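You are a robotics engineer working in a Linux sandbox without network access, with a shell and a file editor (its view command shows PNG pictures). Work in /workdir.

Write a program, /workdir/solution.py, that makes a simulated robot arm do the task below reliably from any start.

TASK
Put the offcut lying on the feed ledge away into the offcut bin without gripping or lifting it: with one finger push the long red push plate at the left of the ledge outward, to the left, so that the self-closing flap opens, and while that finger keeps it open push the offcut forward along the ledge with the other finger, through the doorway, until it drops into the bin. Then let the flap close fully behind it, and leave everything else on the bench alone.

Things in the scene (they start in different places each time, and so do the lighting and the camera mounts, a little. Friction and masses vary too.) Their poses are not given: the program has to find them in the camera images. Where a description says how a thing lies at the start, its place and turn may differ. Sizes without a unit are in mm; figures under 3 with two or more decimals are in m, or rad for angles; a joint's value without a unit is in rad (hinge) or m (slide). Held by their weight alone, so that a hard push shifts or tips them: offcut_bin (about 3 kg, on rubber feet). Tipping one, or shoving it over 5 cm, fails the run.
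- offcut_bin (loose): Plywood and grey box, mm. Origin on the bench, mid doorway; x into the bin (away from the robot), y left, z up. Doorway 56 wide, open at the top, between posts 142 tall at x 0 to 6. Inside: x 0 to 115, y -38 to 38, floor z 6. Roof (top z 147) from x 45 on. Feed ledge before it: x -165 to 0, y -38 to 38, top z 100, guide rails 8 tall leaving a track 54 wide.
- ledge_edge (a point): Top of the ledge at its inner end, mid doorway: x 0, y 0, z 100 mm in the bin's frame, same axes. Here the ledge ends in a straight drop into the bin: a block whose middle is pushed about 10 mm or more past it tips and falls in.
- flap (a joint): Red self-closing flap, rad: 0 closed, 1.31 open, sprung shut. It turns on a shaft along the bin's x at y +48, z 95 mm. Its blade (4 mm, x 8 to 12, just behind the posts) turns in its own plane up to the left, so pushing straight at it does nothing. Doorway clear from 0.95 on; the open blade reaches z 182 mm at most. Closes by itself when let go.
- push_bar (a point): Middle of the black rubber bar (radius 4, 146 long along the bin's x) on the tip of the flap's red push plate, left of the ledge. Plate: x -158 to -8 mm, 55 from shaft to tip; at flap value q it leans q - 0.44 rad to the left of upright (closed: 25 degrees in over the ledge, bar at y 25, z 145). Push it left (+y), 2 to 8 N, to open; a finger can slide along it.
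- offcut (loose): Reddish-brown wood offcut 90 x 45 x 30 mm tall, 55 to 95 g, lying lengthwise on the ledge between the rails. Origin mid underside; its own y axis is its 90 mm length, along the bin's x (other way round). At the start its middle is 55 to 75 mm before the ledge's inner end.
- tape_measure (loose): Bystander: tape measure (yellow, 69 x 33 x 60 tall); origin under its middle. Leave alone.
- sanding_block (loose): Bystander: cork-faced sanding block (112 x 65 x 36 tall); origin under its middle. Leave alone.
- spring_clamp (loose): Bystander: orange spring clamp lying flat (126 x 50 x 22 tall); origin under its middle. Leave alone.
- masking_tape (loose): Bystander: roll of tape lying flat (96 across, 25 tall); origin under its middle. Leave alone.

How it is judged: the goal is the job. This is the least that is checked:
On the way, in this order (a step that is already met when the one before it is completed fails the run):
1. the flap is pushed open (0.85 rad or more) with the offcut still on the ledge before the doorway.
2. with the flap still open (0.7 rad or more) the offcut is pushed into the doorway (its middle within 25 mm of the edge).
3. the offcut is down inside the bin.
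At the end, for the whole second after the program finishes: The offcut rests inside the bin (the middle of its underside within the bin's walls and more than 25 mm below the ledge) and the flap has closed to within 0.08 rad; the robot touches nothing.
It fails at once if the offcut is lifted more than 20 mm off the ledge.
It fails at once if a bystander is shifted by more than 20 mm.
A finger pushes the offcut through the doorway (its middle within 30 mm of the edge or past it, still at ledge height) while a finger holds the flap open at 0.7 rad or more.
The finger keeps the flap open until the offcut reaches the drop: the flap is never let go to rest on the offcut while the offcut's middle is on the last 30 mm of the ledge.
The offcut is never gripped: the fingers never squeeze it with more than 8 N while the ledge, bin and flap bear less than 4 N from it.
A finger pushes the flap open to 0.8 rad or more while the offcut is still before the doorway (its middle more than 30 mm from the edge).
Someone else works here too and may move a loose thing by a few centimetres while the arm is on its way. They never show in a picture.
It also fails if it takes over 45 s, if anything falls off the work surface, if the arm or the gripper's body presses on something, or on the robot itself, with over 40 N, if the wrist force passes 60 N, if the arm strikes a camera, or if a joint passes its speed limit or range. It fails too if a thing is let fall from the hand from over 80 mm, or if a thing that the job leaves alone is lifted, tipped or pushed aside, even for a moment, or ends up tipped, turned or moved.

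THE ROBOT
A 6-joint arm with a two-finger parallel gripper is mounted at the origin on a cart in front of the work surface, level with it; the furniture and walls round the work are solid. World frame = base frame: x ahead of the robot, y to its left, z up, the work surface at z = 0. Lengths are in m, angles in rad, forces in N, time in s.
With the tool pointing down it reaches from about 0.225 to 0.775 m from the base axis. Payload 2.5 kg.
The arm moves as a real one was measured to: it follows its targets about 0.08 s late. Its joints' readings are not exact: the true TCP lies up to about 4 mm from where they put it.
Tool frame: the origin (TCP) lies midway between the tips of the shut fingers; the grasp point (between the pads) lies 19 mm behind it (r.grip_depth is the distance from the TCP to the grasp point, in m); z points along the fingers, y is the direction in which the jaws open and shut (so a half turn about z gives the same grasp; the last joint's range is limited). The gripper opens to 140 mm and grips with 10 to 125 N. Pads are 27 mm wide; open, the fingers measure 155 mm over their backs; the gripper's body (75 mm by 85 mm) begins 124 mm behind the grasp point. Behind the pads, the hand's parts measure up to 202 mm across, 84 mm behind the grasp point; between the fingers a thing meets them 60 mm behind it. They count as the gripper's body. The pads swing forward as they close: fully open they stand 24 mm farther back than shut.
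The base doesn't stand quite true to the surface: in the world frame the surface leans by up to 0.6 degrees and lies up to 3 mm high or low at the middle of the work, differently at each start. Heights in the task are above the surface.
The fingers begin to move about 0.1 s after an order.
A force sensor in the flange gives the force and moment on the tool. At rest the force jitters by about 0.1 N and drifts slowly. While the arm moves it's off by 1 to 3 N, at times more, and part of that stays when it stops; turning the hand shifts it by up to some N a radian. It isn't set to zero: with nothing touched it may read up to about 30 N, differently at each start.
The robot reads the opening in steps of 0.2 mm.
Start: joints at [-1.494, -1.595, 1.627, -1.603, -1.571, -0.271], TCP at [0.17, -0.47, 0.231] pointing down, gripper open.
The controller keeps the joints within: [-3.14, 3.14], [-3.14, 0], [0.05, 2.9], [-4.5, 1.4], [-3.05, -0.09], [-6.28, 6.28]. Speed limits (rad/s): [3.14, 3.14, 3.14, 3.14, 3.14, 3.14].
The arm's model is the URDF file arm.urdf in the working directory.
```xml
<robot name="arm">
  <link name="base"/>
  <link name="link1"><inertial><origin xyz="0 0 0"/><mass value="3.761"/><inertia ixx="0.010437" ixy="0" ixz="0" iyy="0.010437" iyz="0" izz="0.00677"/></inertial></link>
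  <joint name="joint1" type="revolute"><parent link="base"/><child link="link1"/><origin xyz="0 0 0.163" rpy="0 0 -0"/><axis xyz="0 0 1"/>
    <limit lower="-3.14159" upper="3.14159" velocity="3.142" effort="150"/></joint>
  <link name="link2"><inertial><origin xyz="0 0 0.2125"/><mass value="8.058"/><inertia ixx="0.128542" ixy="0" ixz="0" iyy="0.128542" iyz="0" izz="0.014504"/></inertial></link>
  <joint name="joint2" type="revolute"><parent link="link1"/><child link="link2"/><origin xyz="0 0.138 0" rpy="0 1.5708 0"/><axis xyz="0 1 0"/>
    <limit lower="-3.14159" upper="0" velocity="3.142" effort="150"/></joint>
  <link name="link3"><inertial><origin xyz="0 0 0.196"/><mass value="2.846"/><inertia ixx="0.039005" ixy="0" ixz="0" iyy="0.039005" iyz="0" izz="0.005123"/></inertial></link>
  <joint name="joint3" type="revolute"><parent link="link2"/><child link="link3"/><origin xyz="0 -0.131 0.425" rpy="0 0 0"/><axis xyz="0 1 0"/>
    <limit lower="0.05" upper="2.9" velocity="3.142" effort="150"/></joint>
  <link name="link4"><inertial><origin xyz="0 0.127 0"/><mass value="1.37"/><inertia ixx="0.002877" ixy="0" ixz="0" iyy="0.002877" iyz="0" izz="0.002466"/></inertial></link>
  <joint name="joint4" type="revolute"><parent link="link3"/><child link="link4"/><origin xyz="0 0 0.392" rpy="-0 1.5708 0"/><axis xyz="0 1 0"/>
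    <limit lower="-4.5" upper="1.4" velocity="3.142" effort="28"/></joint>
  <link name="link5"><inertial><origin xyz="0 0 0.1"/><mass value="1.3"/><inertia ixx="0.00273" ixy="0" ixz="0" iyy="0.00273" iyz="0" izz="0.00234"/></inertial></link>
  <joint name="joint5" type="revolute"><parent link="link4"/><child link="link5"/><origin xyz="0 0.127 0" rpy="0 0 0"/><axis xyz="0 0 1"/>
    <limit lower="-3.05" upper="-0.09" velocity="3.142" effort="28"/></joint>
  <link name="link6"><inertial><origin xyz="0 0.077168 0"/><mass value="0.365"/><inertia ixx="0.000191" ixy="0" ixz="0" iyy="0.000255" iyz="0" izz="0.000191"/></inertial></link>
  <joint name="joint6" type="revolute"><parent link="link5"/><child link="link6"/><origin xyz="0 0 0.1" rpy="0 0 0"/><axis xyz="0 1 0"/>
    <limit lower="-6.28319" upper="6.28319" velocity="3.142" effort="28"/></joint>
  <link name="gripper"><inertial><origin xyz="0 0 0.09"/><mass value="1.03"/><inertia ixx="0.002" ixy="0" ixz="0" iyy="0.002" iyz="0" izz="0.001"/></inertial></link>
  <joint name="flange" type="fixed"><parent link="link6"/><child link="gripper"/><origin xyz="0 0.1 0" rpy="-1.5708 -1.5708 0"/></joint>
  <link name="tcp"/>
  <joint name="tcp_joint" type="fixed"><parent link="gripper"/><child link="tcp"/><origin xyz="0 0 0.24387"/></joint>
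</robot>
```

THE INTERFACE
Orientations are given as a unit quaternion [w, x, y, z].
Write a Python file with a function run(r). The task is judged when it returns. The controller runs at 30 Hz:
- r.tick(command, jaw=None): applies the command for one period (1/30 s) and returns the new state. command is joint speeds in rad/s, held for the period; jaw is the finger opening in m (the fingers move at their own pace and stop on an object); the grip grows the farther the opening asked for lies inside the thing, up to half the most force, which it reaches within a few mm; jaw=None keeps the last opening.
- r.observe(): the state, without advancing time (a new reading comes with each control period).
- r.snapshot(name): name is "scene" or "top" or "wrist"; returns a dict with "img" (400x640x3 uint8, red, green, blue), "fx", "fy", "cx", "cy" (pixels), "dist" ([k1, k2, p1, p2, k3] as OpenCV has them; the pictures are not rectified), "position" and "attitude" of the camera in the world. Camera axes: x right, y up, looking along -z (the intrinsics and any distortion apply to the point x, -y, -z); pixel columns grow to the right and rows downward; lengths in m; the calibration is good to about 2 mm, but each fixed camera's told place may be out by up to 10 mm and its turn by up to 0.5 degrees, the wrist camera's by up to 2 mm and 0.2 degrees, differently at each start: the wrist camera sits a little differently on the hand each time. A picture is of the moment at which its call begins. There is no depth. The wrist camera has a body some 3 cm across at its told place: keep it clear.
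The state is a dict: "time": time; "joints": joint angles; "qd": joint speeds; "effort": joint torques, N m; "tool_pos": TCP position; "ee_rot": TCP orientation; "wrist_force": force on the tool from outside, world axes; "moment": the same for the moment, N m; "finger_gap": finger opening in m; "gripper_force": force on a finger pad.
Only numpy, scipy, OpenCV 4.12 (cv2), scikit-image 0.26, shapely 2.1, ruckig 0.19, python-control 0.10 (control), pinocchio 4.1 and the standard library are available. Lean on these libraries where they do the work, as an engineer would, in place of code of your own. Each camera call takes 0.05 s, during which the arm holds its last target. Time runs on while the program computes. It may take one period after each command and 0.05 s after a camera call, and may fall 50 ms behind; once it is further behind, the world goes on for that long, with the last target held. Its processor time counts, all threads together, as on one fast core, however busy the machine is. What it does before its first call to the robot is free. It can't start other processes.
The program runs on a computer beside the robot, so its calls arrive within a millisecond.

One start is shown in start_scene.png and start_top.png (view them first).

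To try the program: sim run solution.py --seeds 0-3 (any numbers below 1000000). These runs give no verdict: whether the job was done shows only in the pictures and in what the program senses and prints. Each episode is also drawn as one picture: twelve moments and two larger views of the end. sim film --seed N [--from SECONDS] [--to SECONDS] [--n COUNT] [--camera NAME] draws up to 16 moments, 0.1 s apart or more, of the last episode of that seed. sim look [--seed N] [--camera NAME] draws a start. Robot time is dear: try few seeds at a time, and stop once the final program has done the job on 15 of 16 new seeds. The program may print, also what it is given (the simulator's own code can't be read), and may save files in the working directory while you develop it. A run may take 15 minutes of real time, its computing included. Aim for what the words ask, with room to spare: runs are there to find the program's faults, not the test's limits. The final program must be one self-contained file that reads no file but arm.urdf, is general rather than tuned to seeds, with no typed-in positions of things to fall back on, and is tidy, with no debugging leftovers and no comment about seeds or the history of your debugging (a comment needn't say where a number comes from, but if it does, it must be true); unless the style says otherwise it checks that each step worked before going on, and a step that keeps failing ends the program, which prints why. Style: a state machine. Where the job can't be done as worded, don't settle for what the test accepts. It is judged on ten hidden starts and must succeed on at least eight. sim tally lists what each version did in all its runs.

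View /workdir/start_scene.png

View /workdir/start_top.png

```bash
cd /workdir; ls -la; sim --help; nproc; python -V
```

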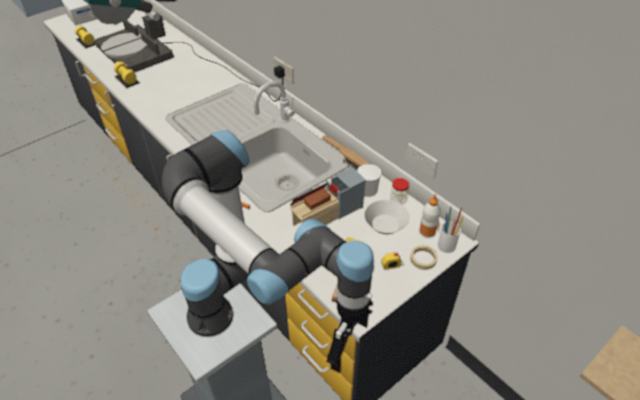

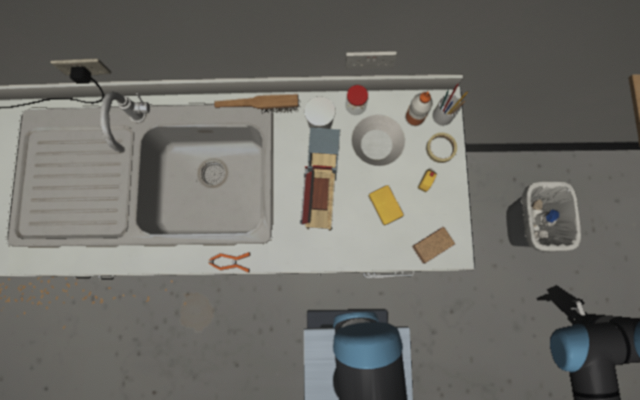

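```text
total 600
drwxr-xr-x  3 agent agent   4096 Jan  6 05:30 .
drwxr-xr-x 23 root  root    4096 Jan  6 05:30 ..
-rw-r--r--  1 agent agent   2854 Jan  1  1970 arm.urdf
drwxr-xr-x  2 agent agent   4096 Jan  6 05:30 pics
-rw-r--r--  1 agent agent 338575 Jan  1  1970 start_scene.png
-rw-r--r--  1 agent agent 256713 Jan  1  1970 start_top.png
usage: sim [-h] {run,look,film,tally} ...

positional arguments:
  {run,look,film,tally}

options:
  -h, --help            show this help message and exit
4
Python 3.13.15
```

```bash
cd /workdir; for c in run look film tally; do sim $c --help; done; for s in 1 2 3 4 5 6; do sim look --seed $s --camera top; done; sim look --seed 1 --camera wrist; ls pics
```

```text
usage: sim run [-h] [--seeds SEEDS] [--film] program

positional arguments:
  program

options:
  -h, --help     show this help message and exit
  --seeds SEEDS
  --film
usage: sim look [-h] [--seed SEED] [--camera CAMERA]

options:
  -h, --help       show this help message and exit
  --seed SEED
  --camera CAMERA
usage: sim film [-h] [--seed SEED] [--from START] [--to STOP] [--n N]
                [--camera CAMERA]

options:
  -h, --help       show this help message and exit
  --seed SEED
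  --from START
  --to STOP
  --n N
  --camera CAMERA
usage: sim tally [-h] [program]

positional arguments:
  program

options:
  -h, --help  show this help message and exit
picture: /workdir/pics/look_1.png
picture: /workdir/pics/look_2.png
picture: /workdir/pics/look_3.png
picture: /workdir/pics/look_4.png
picture: /workdir/pics/look_5.png
picture: /workdir/pics/look_6.png
picture: /workdir/pics/look_7.png
look_1.png
look_2.png
look_3.png
look_4.png
look_5.png
look_6.png
look_7.png
```

```bash
cd /workdir; python -c "
import cv2,numpy as np
I=[cv2.imread(f'pics/look_{i}.png') for i in range(1,8)]
print([i.shape for i in I])
cv2.imwrite('pics/m.png',np.vstack([np.hstack(I[0:2]),np.hstack(I[2:4]),np.hstack(I[4:6])]))"
```

View /workdir/pics/m.png

View /workdir/pics/look_7.png

```text
[(400, 640, 3), (400, 640, 3), (400, 640, 3), (400, 640, 3), (400, 640, 3), (400, 640, 3), (400, 640, 3)]
```

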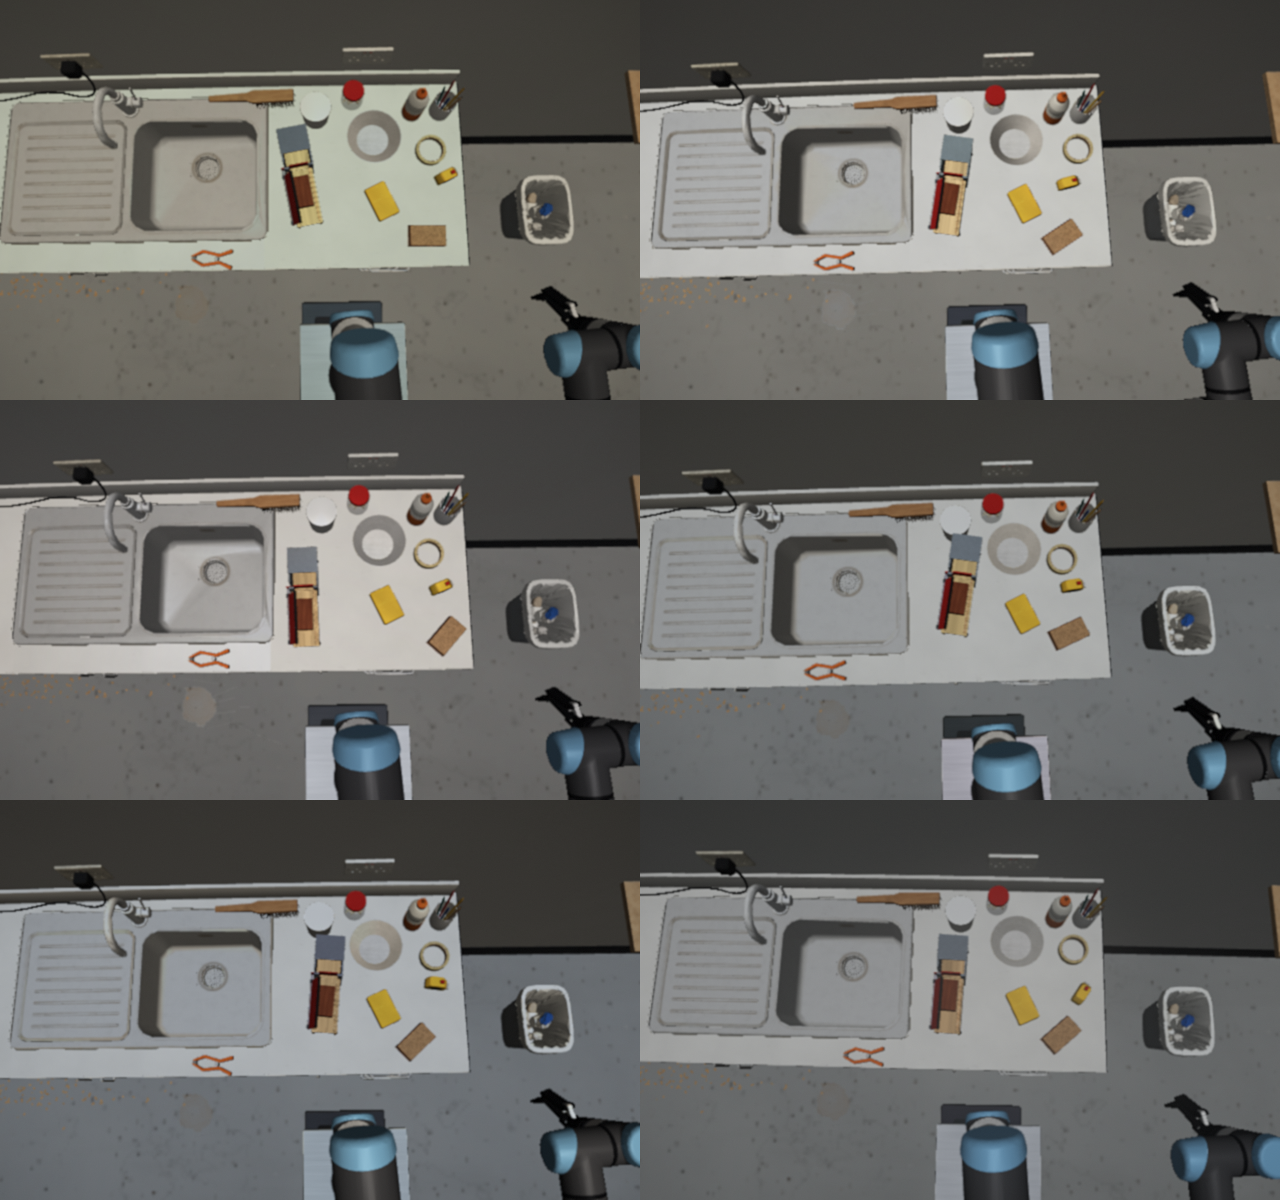

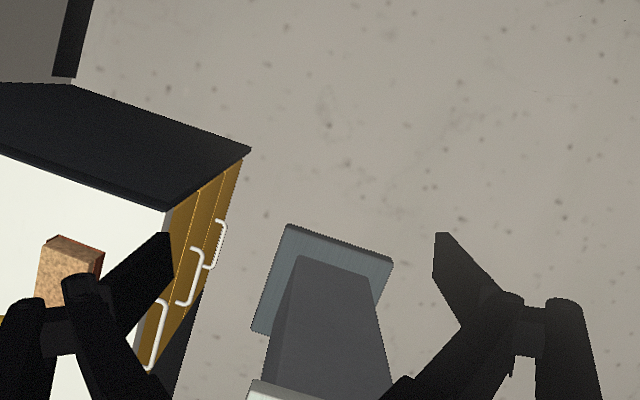

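```bash
cd /workdir; mkdir -p d; cat > ex0.py <<'E'
import numpy as np, pickle
from scipy.spatial.transform import Rotation as Rot
def run(r):
    s=r.observe(); print(s, r.grip_depth, [a for a in dir(r) if a[0]!='_'])
    o={}
    for n in ['scene','top','wrist']:
        c=r.snapshot(n); o[n]=c
        print(n,{k:v for k,v in c.items() if k!='img'})
    q=s['ee_rot']; R=Rot.from_quat(q,scalar_first=True).as_matrix()
    print(R.round(3)); print('cam in tool',R.T@(np.array(c['position'])-s['tool_pos'])); print((R.T@Rot.from_quat(c['attitude'],scalar_first=True).as_matrix()).round(3))
    pickle.dump(o,open('d/ex0.pkl','wb'))
E
sim run ex0.py --seeds 0
```

```text
seed 0: ran (1.45 s)
  peaks (forces smoothed over 0.04 s; joint_speed as a share of its limit): {'wrist_N': 0.02, 'joint_speed': 0.0}
  printed:
    {'time': 0.0, 'joints': array([-1.4943  , -1.5945  ,  1.6272  , -1.6035  , -1.5708  , -0.271308]), 'qd': array([ 0.00060529, -0.00019114, -0.00088512, -0.00092097, -0.00059786,
           -0.00029087]), 'effort': array([-5.87800142e-02, -2.23628410e+01, -2.37191412e+01, -2.69425124e+00,
           -1.15625736e-02,  1.61679374e-02]), 'tool_pos': array([ 0.17042064, -0.47006942,  0.23119886]), 'ee_rot': array([ 2.58503629e-06,  8.18790091e-01, -5.74093012e-01, -2.52597000e-07]), 'wrist_force': array([ 2.91262806,  5.3640797 , -8.9699067 ]), 'moment': array([ 0.1779269 , -0.01478105,  0.05038503]), 'gripper_force': 0.0, 'finger_gap': 0.139932} 0.0188 ['MotionError', 'grip_depth', 'observe', 'snapshot', 'tick']
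    scene {'fx': 518.5496293633321, 'fy': 518.5496293633321, 'cx': 322.38738182809817, 'cy': 202.1599109836831, 'dist': array([-0.07332116,  0.        ,  0.        ,  0.        ,  0.        ]), 'position': array([-0.30794136, -0.95442641,  1.42313272]), 'attitude': array([ 0.86417027,  0.36618085, -0.11920044, -0.32390214])}
    top {'fx': 452.2770126700654, 'fy': 452.2770126700654, 'cx': 322.19020017645346, 'cy': 198.50801069591122, 'dist': array([-0.04604516,  0.        ,  0.        ,  0.        ,  0.        ]), 'position': array([0.31619835, 0.10246135, 1.40730654]), 'attitude': array([-0.70415074, -0.06362028,  0.06112562,  0.70454798])}
    wrist {'fx': 403.0169510383778, 'fy': 403.0169510383778, 'cx': 322.5722735778528, 'cy': 196.91031657057073, 'dist': array([-0.09457685,  0.        ,  0.        ,  0.        ,  0.        ]), 'position': array([ 0.18970848, -0.54888075,  0.45514679]), 'attitude': array([-0.17168255,  0.02052107, -0.11970716,  0.97763704])}
    [[ 0.341 -0.94  -0.   ]
     [-0.94  -0.341 -0.   ]
     [ 0.     0.    -1.   ]]
    cam in tool [ 0.0806669   0.00872968 -0.22394768]
    [[-0.     0.97   0.241]
     [ 1.     0.     0.001]
     [ 0.001  0.241 -0.97 ]]
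1 run
```

```bash
cd /workdir; cat > base.py <<'E'
import numpy as np, pickle, cv2, pinocchio as pin
from scipy.spatial.transform import Rotation as Rot
DT=1/30
M=pin.buildModelFromUrdf('arm.urdf'); D=M.createData(); F=M.getFrameId('tcp')
def fk(q):
    pin.framesForwardKinematics(M,D,q); return D.oMf[F].translation.copy(),D.oMf[F].rotation.copy()
def ik(p,R,q):
    q=q.copy()
    for i in range(50):
        a,B=fk(q); e=np.r_[p-a,pin.log3(R@B.T)]
        if np.linalg.norm(e)<1e-6: break
        J=pin.computeFrameJacobian(M,D,q,F,pin.LOCAL_WORLD_ALIGNED)
        d=np.linalg.solve(J,e); q+=d*min(1,.3/np.abs(d).max())
    return q
def down(yaw): return Rot.from_euler('z',yaw).as_matrix()@np.diag([1.,-1,-1])
class A:
    def __init__(s,r): s.r=r; s.s=r.observe(); s.q=s.s['joints'].copy()
    def go(s,q,jaw=None): s.s=s.r.tick((q-s.q)/DT,jaw); s.q=q.copy()
    def wait(s,T,jaw=None):
        for i in range(int(T/DT)): s.go(s.q,jaw)
    def move(s,p,R,T,jaw=None):
        p0,R0=fk(s.q); w=pin.log3(R@R0.T); n=int(T/DT)
        for i in range(1,n+1):
            u=i/n; u=u**3*(10-15*u+6*u*u)
            s.go(ik(p0+u*(np.array(p)-p0),pin.exp3(w*u)@R0,s.q),jaw)
def ray(c,uv):
    K=np.array([[c['fx'],0,c['cx']],[0,c['fy'],c['cy']],[0,0,1]])
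    n=cv2.undistortPoints(np.array(uv,float).reshape(-1,1,2),K,c['dist']).reshape(-1,2)
    return np.c_[n[:,0],-n[:,1],-np.ones(len(n))]@Rot.from_quat(c['attitude'],scalar_first=True).as_matrix().T
def onz(c,uv,z):
    d=ray(c,uv); return c['position']+d*((z-c['position'][2])/d[:,2])[:,None]
E
cat > ex1.py <<E
$(cat base.py)
def run(r):
    a=A(r); o=[]
    t=r.snapshot('top'); o.append((t,a.s))
    P=onz(t,[[320,228],[324,130]],0.12); print(P)
    a.move([0.25,-0.40,0.36],fk(a.q)[1],1.0)
    a.move([0.50,0.12,0.30],down(0),2.5); a.wait(.4)
    print(a.s['joints'],a.q)
    def sn(): o.append((r.snapshot('wrist'),a.s))
    sn()
    a.move([0.50,0.13,0.21],down(0),1); a.wait(.4); sn()
    a.move([0.44,0.13,0.20],down(0),1,0.0); a.wait(1); sn()
    a.move([0.50,0.13,0.20],down(0),1,0.07); a.wait(1); sn()
    a.move([0.50,0.0,0.22],Rot.from_euler('x',.6).as_matrix()@down(0),1.5,0.14); a.wait(.5); sn()
    a.move([0.50,0.2,0.24],Rot.from_euler('x',-.7).as_matrix()@down(0),2.5,0.14); a.wait(.5); sn()
    pickle.dump(o,open('d/ex1.pkl','wb'))
E
sim run ex1.py --seeds 0; python -c "
import pickle,cv2,numpy as np
o=pickle.load(open('d/ex1.pkl','rb'));I=[c['img'][...,::-1] for c,s in o[1:]]
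cv2.imwrite('pics/m.png',np.vstack([np.hstack(I[0:2]),np.hstack(I[2:4]),np.hstack(I[4:6])]))"
```

View /workdir/pics/m.png

```text
seed 0: ran (15.95 s)
  peaks (forces smoothed over 0.04 s; joint_speed as a share of its limit): {'wrist_N': 1.29, 'joint_speed': 0.35}
  printed:
    [[0.46036086 0.11327425 0.12      ]
     [0.75301149 0.10155666 0.12      ]]
    [-0.028104 -1.550928  1.407696 -1.42758  -1.5708   -0.02808 ] [-0.02809917 -1.55092776  1.40769527 -1.42757108 -1.57079266 -0.0280955 ]
seed 0 drawn, picture: /workdir/pics/film_2_0.png
1 run
```

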